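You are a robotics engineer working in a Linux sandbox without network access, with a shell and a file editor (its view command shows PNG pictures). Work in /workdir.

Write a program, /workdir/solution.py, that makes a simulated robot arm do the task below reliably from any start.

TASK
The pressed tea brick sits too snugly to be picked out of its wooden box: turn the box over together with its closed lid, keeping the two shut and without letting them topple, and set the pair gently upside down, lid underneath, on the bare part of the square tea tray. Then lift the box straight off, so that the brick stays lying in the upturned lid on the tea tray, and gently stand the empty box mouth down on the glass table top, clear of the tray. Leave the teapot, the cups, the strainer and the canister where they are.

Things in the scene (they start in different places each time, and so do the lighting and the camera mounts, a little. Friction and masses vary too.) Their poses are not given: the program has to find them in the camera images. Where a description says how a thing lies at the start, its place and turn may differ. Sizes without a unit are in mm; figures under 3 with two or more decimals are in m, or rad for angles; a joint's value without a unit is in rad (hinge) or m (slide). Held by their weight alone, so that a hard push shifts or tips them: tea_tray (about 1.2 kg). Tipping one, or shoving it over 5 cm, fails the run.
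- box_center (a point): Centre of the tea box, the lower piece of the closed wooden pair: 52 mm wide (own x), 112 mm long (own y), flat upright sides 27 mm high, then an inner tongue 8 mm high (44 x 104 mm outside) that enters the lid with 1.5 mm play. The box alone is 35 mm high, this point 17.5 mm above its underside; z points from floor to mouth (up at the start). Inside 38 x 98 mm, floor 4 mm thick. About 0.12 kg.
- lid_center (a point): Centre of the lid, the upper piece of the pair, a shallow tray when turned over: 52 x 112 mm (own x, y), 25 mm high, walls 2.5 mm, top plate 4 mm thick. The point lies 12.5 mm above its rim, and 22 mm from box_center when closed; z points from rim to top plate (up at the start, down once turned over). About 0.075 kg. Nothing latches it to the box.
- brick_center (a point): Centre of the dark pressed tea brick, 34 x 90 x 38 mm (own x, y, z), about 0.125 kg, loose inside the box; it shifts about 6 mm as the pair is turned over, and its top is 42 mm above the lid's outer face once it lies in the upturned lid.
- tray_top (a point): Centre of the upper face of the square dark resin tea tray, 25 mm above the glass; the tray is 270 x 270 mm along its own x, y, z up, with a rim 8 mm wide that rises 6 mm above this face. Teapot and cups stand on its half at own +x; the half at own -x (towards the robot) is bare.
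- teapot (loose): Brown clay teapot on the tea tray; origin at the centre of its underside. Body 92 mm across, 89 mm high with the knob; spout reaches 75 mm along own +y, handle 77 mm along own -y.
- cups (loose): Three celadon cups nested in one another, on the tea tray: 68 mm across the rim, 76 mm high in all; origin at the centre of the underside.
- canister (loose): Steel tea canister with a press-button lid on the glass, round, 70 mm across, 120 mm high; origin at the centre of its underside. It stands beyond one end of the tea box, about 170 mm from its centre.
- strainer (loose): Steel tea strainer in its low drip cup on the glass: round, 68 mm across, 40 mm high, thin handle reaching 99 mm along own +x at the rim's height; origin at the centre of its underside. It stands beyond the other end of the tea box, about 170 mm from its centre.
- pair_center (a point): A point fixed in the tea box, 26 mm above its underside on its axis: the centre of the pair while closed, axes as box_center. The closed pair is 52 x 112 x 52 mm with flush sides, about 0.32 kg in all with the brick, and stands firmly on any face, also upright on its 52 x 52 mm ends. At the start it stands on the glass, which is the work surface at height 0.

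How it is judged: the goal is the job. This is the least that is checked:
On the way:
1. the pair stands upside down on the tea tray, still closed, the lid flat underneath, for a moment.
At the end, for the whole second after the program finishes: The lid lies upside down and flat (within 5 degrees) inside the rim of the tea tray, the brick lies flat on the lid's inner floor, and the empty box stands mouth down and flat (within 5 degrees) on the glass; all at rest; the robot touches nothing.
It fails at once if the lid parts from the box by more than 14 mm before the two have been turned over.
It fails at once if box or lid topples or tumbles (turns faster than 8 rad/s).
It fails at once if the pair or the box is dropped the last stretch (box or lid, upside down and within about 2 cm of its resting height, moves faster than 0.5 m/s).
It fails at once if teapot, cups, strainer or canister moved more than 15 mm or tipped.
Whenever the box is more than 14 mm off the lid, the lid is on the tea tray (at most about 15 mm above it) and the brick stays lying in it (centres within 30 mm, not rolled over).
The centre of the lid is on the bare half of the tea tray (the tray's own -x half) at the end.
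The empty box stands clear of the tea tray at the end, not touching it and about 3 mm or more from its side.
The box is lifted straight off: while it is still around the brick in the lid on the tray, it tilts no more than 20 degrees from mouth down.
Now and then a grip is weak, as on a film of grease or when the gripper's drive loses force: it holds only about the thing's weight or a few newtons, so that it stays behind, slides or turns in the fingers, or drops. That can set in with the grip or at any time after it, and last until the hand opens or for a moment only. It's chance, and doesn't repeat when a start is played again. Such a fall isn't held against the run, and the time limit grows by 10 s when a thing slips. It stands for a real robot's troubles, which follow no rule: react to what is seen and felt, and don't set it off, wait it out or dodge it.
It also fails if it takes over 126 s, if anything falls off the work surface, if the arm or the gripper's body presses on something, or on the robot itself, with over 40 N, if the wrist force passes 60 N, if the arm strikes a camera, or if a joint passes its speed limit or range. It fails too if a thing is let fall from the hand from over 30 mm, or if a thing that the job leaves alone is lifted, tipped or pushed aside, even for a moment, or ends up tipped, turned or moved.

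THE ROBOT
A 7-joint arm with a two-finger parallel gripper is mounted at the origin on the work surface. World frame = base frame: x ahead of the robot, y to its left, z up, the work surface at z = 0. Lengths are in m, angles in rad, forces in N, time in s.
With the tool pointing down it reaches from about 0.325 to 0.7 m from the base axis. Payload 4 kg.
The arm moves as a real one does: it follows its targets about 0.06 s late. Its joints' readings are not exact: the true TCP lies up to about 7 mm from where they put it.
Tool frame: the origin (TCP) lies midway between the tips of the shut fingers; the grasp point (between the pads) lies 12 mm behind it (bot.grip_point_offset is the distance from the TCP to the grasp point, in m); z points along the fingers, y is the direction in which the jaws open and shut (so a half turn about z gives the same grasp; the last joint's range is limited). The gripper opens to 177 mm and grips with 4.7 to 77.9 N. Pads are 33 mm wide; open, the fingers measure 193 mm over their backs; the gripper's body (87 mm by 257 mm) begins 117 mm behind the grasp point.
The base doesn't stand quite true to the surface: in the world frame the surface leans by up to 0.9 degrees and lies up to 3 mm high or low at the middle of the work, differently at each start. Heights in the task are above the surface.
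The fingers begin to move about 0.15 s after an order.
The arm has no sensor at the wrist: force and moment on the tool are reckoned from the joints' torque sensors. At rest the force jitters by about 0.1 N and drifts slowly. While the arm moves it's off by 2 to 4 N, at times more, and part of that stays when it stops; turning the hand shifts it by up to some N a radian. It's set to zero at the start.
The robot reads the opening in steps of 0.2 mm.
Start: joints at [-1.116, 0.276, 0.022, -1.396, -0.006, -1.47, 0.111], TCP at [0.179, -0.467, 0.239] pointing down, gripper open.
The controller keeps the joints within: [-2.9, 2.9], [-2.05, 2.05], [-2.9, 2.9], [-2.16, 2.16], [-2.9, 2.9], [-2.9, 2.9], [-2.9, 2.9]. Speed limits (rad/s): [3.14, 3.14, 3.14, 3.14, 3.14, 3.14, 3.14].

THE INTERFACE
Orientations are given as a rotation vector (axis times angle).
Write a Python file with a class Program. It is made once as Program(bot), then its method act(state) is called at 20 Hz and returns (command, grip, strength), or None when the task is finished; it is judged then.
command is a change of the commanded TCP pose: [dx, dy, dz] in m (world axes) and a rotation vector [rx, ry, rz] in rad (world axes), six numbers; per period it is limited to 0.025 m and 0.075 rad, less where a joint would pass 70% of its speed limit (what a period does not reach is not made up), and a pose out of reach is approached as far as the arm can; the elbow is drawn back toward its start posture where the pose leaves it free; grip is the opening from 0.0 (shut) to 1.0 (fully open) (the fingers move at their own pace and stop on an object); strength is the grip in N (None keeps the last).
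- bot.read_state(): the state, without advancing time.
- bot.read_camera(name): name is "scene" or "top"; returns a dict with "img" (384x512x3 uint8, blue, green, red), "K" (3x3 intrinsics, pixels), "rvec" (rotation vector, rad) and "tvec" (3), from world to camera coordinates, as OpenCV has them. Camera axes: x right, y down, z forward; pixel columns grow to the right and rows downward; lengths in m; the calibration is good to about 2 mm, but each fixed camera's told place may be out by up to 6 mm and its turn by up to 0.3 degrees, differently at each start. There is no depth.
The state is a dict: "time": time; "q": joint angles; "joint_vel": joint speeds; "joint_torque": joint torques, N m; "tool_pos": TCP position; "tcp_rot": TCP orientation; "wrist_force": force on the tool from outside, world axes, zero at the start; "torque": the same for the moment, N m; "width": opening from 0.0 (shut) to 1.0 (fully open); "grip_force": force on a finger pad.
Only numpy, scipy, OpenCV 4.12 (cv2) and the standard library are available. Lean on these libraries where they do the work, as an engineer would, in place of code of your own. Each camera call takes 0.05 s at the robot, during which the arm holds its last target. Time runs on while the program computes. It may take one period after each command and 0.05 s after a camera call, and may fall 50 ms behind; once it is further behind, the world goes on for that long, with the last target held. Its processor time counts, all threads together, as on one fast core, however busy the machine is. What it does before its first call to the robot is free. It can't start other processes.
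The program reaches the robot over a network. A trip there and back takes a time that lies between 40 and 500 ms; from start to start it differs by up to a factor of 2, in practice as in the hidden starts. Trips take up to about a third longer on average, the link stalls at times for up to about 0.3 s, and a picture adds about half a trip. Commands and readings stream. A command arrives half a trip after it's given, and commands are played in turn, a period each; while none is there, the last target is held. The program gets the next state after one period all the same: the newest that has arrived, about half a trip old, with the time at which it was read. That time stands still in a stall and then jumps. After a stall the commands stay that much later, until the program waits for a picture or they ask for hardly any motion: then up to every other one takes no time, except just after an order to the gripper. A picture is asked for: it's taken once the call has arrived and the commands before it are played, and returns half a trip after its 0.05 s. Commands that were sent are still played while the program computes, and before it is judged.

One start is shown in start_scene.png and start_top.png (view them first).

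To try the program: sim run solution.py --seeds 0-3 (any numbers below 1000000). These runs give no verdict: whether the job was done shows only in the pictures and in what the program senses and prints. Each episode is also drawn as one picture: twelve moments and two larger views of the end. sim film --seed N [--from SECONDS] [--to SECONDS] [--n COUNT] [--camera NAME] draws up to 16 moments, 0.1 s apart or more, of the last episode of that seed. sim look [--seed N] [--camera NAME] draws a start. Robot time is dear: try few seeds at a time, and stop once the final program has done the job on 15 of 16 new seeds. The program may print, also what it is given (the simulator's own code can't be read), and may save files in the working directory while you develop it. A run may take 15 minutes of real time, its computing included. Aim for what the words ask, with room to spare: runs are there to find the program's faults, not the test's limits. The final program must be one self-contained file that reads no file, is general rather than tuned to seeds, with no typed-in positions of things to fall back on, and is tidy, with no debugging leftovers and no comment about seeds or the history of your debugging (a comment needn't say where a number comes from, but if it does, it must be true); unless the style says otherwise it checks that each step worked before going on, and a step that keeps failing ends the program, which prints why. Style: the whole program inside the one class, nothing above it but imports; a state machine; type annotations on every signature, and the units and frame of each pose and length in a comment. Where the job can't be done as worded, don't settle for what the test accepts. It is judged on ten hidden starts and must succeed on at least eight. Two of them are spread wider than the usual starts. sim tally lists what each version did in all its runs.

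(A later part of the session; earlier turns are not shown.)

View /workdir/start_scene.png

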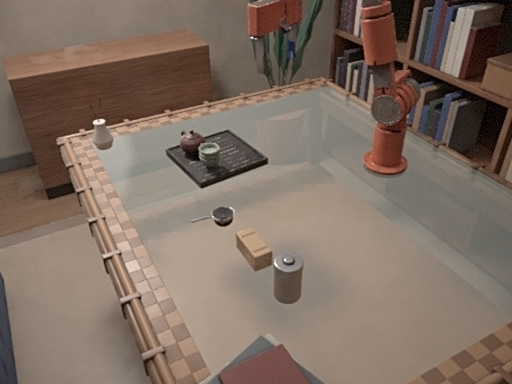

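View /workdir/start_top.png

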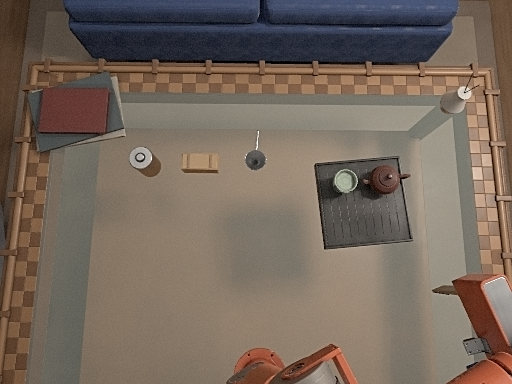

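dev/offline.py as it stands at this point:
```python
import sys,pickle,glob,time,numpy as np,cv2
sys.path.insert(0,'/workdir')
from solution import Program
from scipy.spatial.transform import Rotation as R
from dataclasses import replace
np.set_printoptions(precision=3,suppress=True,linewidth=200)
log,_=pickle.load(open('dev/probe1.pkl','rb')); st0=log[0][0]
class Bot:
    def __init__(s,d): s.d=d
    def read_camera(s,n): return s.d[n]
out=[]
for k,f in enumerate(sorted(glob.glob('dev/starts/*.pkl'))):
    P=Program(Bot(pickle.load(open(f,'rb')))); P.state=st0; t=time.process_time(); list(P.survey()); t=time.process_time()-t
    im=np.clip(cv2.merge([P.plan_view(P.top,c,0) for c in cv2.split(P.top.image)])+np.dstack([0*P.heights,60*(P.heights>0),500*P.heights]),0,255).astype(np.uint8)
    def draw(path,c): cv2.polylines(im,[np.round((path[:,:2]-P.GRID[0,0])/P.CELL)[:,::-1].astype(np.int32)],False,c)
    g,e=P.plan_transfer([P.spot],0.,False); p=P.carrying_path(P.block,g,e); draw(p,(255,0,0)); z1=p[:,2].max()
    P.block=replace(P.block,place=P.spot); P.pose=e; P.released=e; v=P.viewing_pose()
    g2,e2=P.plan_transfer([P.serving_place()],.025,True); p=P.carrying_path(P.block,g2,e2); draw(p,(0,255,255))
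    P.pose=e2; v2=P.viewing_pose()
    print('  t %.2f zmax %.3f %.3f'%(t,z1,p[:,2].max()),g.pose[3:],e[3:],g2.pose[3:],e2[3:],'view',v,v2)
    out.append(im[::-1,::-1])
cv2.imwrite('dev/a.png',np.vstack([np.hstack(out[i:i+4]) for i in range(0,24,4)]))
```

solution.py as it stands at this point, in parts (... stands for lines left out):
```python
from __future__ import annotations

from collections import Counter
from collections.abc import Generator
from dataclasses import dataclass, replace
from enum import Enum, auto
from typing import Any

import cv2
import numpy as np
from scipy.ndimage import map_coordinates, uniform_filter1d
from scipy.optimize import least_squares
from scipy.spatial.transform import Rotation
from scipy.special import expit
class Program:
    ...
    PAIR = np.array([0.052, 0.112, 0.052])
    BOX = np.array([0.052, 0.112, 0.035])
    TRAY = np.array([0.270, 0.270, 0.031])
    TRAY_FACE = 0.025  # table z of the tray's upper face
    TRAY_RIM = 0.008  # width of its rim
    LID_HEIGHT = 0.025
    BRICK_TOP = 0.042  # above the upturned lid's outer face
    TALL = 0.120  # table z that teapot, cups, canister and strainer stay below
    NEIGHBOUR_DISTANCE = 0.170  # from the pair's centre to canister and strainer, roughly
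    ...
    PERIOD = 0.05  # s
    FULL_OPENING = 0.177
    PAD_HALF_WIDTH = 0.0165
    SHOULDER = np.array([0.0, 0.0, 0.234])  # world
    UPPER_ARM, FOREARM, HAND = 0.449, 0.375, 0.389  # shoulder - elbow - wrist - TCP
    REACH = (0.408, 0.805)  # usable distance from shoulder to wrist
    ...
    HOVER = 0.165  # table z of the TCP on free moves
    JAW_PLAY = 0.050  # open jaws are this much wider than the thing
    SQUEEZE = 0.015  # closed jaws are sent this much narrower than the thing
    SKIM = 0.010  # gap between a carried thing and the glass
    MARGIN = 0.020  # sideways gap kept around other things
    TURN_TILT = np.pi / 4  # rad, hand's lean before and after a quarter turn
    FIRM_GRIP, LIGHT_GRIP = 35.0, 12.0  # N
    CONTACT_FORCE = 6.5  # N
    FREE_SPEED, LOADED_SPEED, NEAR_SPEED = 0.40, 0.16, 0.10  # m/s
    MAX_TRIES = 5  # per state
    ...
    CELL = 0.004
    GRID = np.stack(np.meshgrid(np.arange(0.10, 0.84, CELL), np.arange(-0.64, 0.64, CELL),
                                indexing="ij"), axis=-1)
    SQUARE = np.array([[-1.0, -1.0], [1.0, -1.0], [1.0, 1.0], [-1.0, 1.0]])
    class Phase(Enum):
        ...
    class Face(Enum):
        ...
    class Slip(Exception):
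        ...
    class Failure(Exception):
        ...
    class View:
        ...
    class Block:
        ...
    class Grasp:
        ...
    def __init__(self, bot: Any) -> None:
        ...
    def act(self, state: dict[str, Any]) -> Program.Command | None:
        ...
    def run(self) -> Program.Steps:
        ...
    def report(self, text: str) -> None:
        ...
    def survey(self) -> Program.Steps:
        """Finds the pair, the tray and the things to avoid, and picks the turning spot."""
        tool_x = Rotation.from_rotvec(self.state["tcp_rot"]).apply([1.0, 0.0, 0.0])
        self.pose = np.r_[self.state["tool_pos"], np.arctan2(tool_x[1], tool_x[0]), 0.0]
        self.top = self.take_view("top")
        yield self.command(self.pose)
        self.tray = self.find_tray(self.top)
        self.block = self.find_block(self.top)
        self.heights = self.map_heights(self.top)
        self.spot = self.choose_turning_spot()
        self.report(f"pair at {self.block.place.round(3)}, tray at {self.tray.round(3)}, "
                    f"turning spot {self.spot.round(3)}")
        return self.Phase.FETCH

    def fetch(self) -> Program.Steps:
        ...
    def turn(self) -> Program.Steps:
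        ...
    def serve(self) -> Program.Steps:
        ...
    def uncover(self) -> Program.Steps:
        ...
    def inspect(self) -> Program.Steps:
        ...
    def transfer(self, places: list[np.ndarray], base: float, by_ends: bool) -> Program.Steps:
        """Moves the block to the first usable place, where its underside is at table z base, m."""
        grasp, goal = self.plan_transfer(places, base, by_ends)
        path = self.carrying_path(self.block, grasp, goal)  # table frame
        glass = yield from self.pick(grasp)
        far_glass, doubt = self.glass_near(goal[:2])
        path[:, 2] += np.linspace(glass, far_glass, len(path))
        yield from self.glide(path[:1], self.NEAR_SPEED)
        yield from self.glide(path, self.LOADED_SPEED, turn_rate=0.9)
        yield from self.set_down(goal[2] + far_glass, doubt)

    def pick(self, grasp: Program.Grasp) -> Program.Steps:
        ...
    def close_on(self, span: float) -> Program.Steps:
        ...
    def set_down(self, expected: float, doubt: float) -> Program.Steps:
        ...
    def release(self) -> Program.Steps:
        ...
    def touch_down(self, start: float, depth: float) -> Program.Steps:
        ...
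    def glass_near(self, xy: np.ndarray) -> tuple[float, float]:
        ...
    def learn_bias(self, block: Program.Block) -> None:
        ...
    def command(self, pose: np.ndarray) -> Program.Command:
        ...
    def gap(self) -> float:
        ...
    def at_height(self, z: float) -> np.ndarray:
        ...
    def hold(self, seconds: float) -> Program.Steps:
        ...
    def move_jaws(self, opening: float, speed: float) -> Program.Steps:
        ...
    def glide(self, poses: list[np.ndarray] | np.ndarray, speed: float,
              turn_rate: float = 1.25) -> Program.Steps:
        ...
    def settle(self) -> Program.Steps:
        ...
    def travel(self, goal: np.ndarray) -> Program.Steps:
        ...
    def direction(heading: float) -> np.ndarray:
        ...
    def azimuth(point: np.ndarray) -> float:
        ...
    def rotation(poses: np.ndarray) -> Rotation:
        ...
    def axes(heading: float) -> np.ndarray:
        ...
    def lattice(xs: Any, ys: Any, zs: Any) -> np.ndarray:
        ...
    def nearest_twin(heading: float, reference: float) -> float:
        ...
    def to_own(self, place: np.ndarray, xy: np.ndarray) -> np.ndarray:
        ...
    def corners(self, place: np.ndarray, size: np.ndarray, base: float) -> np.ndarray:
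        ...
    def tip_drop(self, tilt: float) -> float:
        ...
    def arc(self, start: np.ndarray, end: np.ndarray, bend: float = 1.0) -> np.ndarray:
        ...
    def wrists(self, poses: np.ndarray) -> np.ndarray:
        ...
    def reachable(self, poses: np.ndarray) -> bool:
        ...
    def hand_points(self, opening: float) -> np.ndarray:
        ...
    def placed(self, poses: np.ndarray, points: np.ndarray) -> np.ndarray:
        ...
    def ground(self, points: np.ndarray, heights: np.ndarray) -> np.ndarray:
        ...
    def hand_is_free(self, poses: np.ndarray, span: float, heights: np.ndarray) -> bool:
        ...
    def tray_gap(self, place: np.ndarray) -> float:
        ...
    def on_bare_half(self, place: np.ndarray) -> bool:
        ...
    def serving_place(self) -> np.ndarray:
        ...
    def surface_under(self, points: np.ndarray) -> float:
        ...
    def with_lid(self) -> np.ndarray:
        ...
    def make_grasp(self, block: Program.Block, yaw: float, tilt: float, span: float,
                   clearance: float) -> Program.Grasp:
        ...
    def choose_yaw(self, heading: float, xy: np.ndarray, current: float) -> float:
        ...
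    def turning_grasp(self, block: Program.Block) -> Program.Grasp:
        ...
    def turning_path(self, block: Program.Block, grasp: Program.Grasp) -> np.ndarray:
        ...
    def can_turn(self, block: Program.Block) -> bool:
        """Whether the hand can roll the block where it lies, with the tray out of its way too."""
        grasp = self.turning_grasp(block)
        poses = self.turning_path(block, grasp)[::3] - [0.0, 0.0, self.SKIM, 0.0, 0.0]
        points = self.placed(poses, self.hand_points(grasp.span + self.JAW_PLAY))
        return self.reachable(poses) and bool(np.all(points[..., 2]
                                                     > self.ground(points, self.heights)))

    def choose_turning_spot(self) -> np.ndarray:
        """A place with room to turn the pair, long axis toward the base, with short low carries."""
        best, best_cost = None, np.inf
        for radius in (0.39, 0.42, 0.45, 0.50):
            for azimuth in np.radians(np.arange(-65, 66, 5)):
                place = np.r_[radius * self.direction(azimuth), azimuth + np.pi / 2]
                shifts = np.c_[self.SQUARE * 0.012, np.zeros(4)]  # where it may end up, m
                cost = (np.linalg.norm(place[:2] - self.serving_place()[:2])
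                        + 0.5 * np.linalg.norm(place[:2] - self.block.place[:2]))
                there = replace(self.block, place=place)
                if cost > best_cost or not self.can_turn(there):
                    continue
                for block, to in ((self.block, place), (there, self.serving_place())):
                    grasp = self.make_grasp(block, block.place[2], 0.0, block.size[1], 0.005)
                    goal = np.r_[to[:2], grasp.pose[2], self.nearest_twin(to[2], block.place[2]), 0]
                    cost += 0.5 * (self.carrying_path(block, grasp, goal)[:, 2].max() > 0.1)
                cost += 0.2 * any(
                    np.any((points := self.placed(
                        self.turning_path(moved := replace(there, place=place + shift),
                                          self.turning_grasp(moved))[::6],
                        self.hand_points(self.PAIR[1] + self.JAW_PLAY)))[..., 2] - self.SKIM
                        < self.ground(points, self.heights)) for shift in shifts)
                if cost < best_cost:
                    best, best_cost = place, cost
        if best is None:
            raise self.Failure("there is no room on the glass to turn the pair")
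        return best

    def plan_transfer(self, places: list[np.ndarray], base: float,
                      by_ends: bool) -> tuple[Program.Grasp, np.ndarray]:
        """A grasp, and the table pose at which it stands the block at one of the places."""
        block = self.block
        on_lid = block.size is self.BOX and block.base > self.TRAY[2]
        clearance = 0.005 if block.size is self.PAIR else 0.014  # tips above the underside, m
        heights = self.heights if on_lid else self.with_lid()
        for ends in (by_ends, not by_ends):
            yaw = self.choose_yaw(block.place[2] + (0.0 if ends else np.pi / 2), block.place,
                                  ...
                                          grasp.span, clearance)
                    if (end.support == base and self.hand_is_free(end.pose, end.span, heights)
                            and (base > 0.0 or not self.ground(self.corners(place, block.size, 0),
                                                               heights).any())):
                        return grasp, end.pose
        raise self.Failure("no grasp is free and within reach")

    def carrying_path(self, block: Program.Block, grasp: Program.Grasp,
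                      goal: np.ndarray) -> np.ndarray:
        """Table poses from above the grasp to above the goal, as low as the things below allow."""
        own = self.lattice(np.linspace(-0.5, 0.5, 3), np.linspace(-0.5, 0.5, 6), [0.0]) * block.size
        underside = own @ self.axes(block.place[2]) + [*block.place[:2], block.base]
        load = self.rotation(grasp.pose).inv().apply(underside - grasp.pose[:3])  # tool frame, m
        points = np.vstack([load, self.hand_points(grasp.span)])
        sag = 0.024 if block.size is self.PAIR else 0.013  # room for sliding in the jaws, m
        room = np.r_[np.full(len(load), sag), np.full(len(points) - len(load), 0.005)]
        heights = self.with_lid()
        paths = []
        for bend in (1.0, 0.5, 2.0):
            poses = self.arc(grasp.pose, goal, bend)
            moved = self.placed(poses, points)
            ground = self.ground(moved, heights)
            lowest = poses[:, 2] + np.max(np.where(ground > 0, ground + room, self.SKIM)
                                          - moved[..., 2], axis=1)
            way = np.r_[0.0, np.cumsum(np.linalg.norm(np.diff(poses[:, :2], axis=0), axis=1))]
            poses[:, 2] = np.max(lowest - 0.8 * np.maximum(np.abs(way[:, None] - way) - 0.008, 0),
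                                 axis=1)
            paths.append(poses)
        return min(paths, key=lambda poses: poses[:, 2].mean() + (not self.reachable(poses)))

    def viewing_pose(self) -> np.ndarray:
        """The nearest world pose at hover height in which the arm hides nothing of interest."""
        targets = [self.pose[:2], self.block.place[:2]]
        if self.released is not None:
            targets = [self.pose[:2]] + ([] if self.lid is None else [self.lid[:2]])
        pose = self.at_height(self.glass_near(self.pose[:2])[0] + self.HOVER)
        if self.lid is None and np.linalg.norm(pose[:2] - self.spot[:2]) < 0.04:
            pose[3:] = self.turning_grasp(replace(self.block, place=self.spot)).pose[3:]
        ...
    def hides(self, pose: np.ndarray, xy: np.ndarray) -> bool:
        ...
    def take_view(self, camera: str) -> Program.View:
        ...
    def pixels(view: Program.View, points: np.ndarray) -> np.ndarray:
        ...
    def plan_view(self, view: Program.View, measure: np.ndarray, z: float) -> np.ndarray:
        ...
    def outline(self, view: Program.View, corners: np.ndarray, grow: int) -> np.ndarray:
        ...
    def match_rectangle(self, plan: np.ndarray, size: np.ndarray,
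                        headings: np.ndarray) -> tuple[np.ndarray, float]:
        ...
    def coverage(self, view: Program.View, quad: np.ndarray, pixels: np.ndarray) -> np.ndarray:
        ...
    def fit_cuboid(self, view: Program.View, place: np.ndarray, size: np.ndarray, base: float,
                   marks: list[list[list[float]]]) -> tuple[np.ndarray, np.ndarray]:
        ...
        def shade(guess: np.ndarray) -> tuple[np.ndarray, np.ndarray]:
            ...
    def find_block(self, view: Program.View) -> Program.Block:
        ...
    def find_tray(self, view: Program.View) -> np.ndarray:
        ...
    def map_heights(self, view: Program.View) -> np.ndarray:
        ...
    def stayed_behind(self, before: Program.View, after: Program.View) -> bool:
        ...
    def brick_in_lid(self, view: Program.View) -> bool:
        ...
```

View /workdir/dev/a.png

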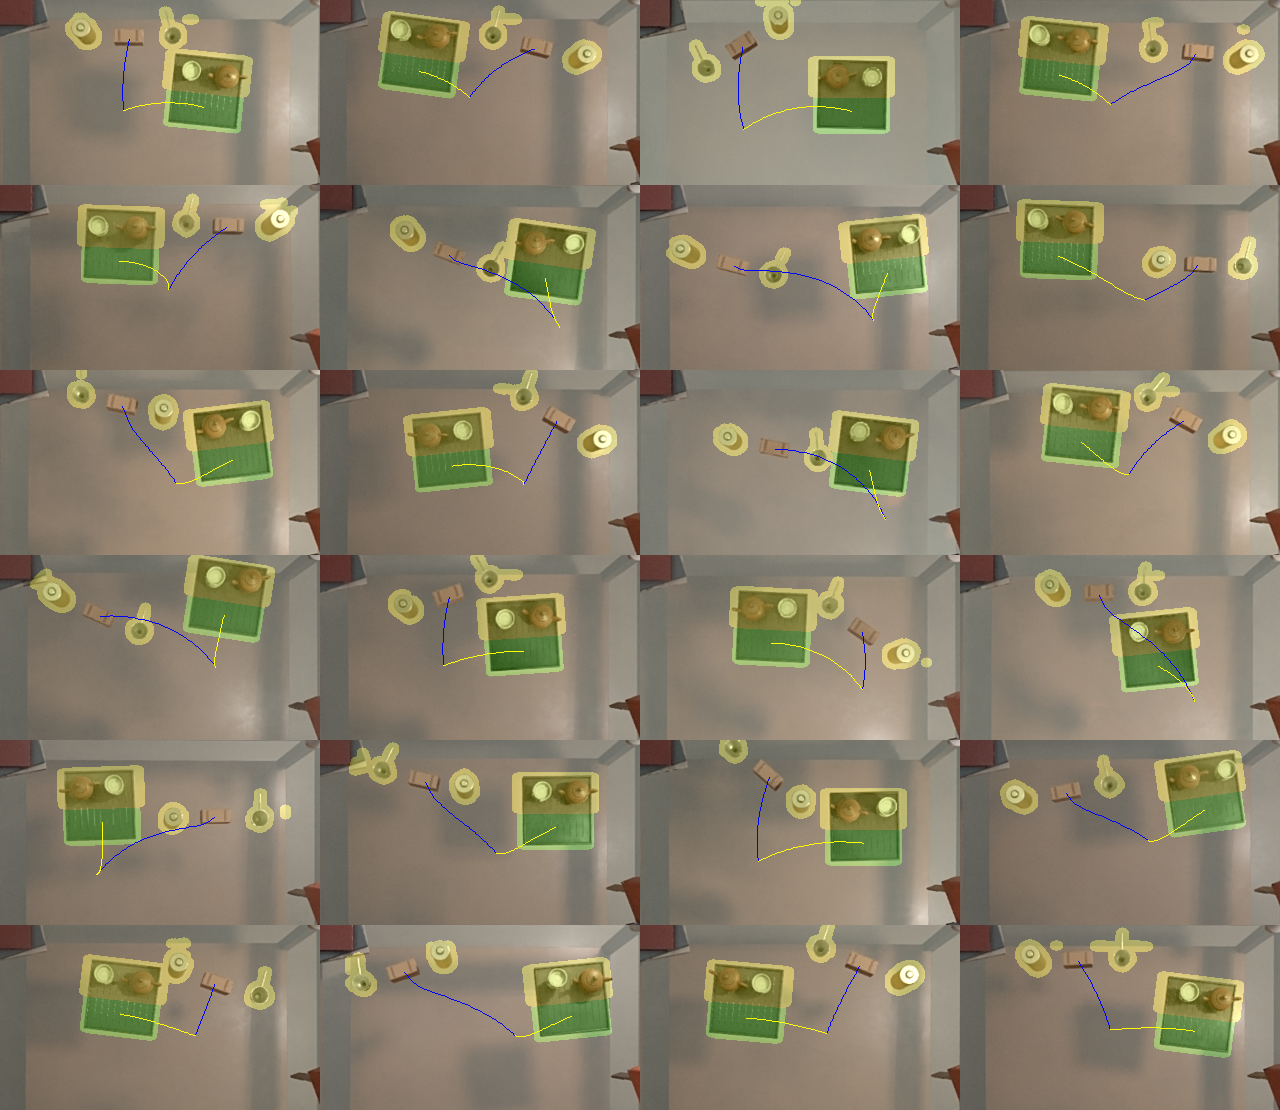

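```bash
cd /workdir && python3 - <<'EOF'
import re
s=open('solution.py').read()
def sub(name,new):
    global s
    m=re.search(r'    def '+name+r'\(.*?(?=\n    (?:def |@|# ---)|\Z)',s,re.S); s=s[:m.start()]+new.strip('\n')+'\n'+s[m.end():]
sub('arc','''
    def arc(self, start: np.ndarray, end: np.ndarray, via: float | None = None) -> np.ndarray:
        """Poses around the base from start to end, most of the way at radius via, m, if given."""
        radii = np.array([np.hypot(*start[:2]), np.hypot(*end[:2])])
        azimuths = np.array([self.azimuth(start), self.azimuth(end)])
        if via is not None:
            radii = np.insert(radii, 1, [via, via])
            azimuths = np.interp([0.0, 0.15, 0.85, 1.0], [0, 1], azimuths)
        way = np.r_[0.0, np.cumsum(np.hypot(np.diff(radii), radii[1:] * np.diff(azimuths)) + 1e-6)]
        poses = np.linspace(start, end, 41)
        along = np.linspace(0.0, way[-1], len(poses))
        poses[:, :2] = (np.interp(along, way, radii)
                        * self.direction(np.interp(along, way, azimuths))).T
        return poses
''')
sub('choose_turning_spot','''
    def choose_turning_spot(self) -> np.ndarray:
        """A place with room to turn the pair, long axis toward the base, with short low carries."""
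        def detour(place: np.ndarray) -> float:
            return sum(np.linalg.norm(place[:2] - other[:2])
                       for other in (self.block.place, self.serving_place()))

        places = [np.r_[radius * self.direction(azimuth), azimuth + np.pi / 2]
                  for radius in (0.39, 0.43) for azimuth in np.radians(np.arange(-66, 67, 6))]
        best, best_risk = None, np.inf
        for place in sorted(places, key=detour):
            if detour(place) > best_risk:
                break
            if not all(self.can_turn(replace(self.block, place=place + [*shift, 0.0]))
                       for shift in 0.010 * self.SQUARE):
                continue
            there = replace(self.block, place=place)
            risk = (self.risk(self.plan_transfer(self.block, [place], 0.0, False)[2])
                    + self.risk(self.plan_transfer(there, [self.serving_place()],
                                                   self.TRAY_FACE, True)[2]))
            if risk < best_risk:
                best, best_risk = place, risk
        if best is None:
            raise self.Failure("there is no room on the glass to turn the pair")
        return best

    @staticmethod
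    def risk(path: np.ndarray) -> float:
        """Length of a carry along table poses, m, its high stretches counted several times."""
        lengths = np.linalg.norm(np.diff(path[:, :3], axis=0), axis=1)
        return float(lengths @ (1 + (path[1:, 2] / 0.06) ** 2))
''')
sub('plan_transfer','''
    def plan_transfer(self, block: Program.Block, places: list[np.ndarray], base: float,
                      by_ends: bool) -> tuple[Program.Grasp, np.ndarray, np.ndarray]:
        """Grasp, final table pose and carrying path to the first usable one of the places."""
        on_lid = block.size is self.BOX and block.base > self.TRAY[2]
        clearance = 0.005 if block.size is self.PAIR else 0.014  # tips above the underside, m
        heights = self.heights if on_lid else self.with_lid()
        for ends in (by_ends, not by_ends):
            yaw = self.choose_yaw(block.place[2] + (0.0 if ends else np.pi / 2), block.place,
                                  self.pose[3])
            for tilt in (0.0, 0.15, -0.15, 0.3, -0.3):
                grasp = self.make_grasp(block, yaw, tilt, block.size[int(ends)], clearance)
                if not self.hand_is_free(grasp.pose, grasp.span, heights):
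                    continue
                for place in places:
                    if base == 0.0 and self.ground(self.corners(place, block.size, 0.0),
                                                   heights).any():
                        continue
                    end_yaw = self.choose_yaw(place[2] + yaw - block.place[2], place, yaw)
                    end = self.make_grasp(replace(block, place=place, base=base), end_yaw, tilt,
                                          grasp.span, clearance)
                    if end.support == base and self.hand_is_free(end.pose, end.span, heights):
                        return grasp, end.pose, self.carrying_path(block, grasp, end.pose)
        raise self.Failure("no grasp is free and within reach")
''')
sub('carrying_path','''
    def carrying_path(self, block: Program.Block, grasp: Program.Grasp,
                      goal: np.ndarray) -> np.ndarray:
        """Table poses from above the grasp to above the goal, as low as the things below allow."""
        own = self.lattice(np.linspace(-0.5, 0.5, 3), np.linspace(-0.5, 0.5, 6), [0.0]) * block.size
        underside = own @ self.axes(block.place[2]) + [*block.place[:2], block.base]
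        load = self.rotation(grasp.pose).inv().apply(underside - grasp.pose[:3])  # tool frame, m
        hand = self.hand_points(grasp.span)
        points = np.vstack([load, hand[hand[:, 2] > -0.13]])
        sag = 0.024 if block.size is self.PAIR else 0.013  # room for sliding in the jaws, m
        room = np.r_[np.full(len(load), sag), np.full(len(points) - len(load), 0.005)]
        heights = self.with_lid()
        paths = []
        for via, yawing in product((None, 0.377), ([0.0, 1.0], [0.0, 0.3], [0.7, 1.0])):
            poses = self.arc(grasp.pose, goal, via)
            poses[:, 3] = np.interp(np.linspace(0, 1, len(poses)), yawing, poses[[0, -1], 3])
            moved = self.placed(poses, points)
            ground = self.ground(moved, heights)
            lowest = poses[:, 2] + np.max(np.where(ground > 0, ground + room, self.SKIM)
                                          - moved[..., 2], axis=1)
            way = np.r_[0.0, np.cumsum(np.linalg.norm(np.diff(poses[:, :2], axis=0), axis=1))]
            apart = np.maximum(np.abs(way[:, None] - way) - 0.008, 0.0)  # m
            poses[:, 2] = np.max(lowest - 0.8 * apart, axis=1)  # ramps up to what is needed
            paths.append(poses)
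        return min(paths, key=lambda poses: (not self.reachable(poses), round(self.risk(poses), 2)))
''')
s=s.replace('''        grasp, goal = self.plan_transfer(places, base, by_ends)
        path = self.carrying_path(self.block, grasp, goal)  # table frame
''','''        grasp, goal, path = self.plan_transfer(self.block, places, base, by_ends)  # table frame
''').replace('from enum import Enum, auto\n','from enum import Enum, auto\nfrom itertools import product\n')
open('solution.py','w').write(s)
o=open('dev/offline.py').read()
o=o.replace("g,e=P.plan_transfer([P.spot],0.,False); p=P.carrying_path(P.block,g,e);","g,e,p=P.plan_transfer(P.block,[P.spot],0.,False);").replace("g2,e2=P.plan_transfer([P.serving_place()],.025,True); p=P.carrying_path(P.block,g2,e2);","g2,e2,p=P.plan_transfer(P.block,[P.serving_place()],.025,True);")
open('dev/offline.py','w').write(o)
EOF
OMP_NUM_THREADS=1 python3 dev/offline.py | grep zmax | cut -c1-110
```

View /workdir/dev/a.png

```text
  t 0.49 zmax 0.015 0.060 [-1.585  0.   ] [0.314 0.   ] [1.885 0.   ] [-0.105  0.   ] view [ 0.423  0.075  0.1
  t 0.65 zmax 0.015 0.060 [-1.821  0.   ] [0.105 0.   ] [-1.466  0.   ] [-0.14  0.  ] view [ 0.43  -0.015  0.1
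  t 0.53 zmax 0.015 0.060 [-0.999  0.   ] [0.314 0.   ] [-1.257  0.   ] [0. 0.] view [ 0.423  0.075  0.165 -1.
  t 0.65 zmax 0.015 0.060 [-1.67  0.  ] [-0.209  0.   ] [-1.78  0.  ] [-0.105  0.   ] view [ 0.413 -0.119  0.1
  t 0.54 zmax 0.015 0.060 [-1.594  0.   ] [-0.105  0.   ] [-1.676  0.   ] [-0.035  0.   ] view [ 0.423 -0.075 
  t 0.54 zmax 0.015 0.060 [1.204 0.   ] [0.419 0.   ] [-1.152  0.   ] [-0.14  0.  ] view [ 0.421  0.089  0.165
  t 0.69 zmax 0.015 0.060 [1.323 0.   ] [0.733 0.   ] [-0.838  0.   ] [0.105 0.   ] view [ 0.386  0.188  0.165
  t 0.48 zmax 0.015 0.060 [-1.621  0.   ] [0.419 0.   ] [-1.152  0.   ] [-0.035  0.   ] view [ 0.381  0.081  0
  t 0.59 zmax 0.015 0.060 [1.367 0.   ] [-0.209  0.   ] [-1.78  0.  ] [0.122 0.   ] view [ 0.375 -0.107  0.165
  t 0.44 zmax 0.015 0.060 [-2.091  0.   ] [-0.419  0.   ] [-1.99  0.  ] [0.105 0.   ] view [ 0.393 -0.175  0.1
  t 0.47 zmax 0.015 0.060 [1.383 0.   ] [0.314 0.   ] [-1.257  0.   ] [-0.122  0.   ] view [ 0.384  0.068  0.1
  t 0.57 zmax 0.015 0.060 [-2.078  0.   ] [-0.105  0.   ] [1.466 0.   ] [-0.105  0.   ] view [ 0.423 -0.075  0
  t 0.79 zmax 0.015 0.060 [1.148 0.   ] [0.628 0.   ] [-0.942  0.   ] [-0.157  0.   ] view [ 0.404  0.147  0.1
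  t 0.54 zmax 0.015 0.060 [-1.251  0.   ] [0.314 0.   ] [1.885 0.   ] [0.07 0.  ] view [ 0.423  0.075  0.165  
  t 0.47 zmax 0.015 0.060 [-2.175  0.   ] [-0.733  0.   ] [-2.304  0.   ] [-0.052  0.   ] view [ 0.271 -0.281 
  t 0.64 zmax 0.015 0.060 [-1.54  0.  ] [0.419 0.   ] [-1.152  0.   ] [0.105 0.   ] view [ 0.421  0.089  0.165
  t 0.61 zmax 0.060 0.060 [-1.554  0.   ] [0.628 0.   ] [-0.942  0.   ] [0.035 0.   ] view [ 0.366  0.133  0.1
  t 0.73 zmax 0.015 0.060 [1.348 0.   ] [0.209 0.   ] [-1.361  0.   ] [0. 0.] view [ 0.429  0.03   0.165 -1.50
  t 0.54 zmax 0.015 0.060 [0.848 0.   ] [0.419 0.   ] [-1.152  0.   ] [0. 0.] view [ 0.421  0.089  0.165 -1.36
  t 0.70 zmax 0.015 0.060 [-1.382  0.   ] [-0.105  0.   ] [-1.676  0.   ] [0.14 0.  ] view [ 0.423 -0.075  0.1
  t 0.46 zmax 0.015 0.060 [-1.909  0.   ] [-0.419  0.   ] [-1.99  0.  ] [-0.122  0.   ] view [ 0.393 -0.175  0
  t 0.76 zmax 0.015 0.060 [-1.24  0.  ] [0.105 0.   ] [-1.466  0.   ] [0.105 0.   ] view [ 0.43  -0.015  0.165
  t 0.50 zmax 0.015 0.060 [-1.963  0.   ] [-0.314  0.   ] [-1.885  0.   ] [-0.087  0.   ] view [ 0.399 -0.161 
  t 0.52 zmax 0.015 0.060 [-1.516  0.   ] [0.105 0.   ] [-1.466  0.   ] [-0.122  0.   ] view [ 0.43  -0.015  0
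```

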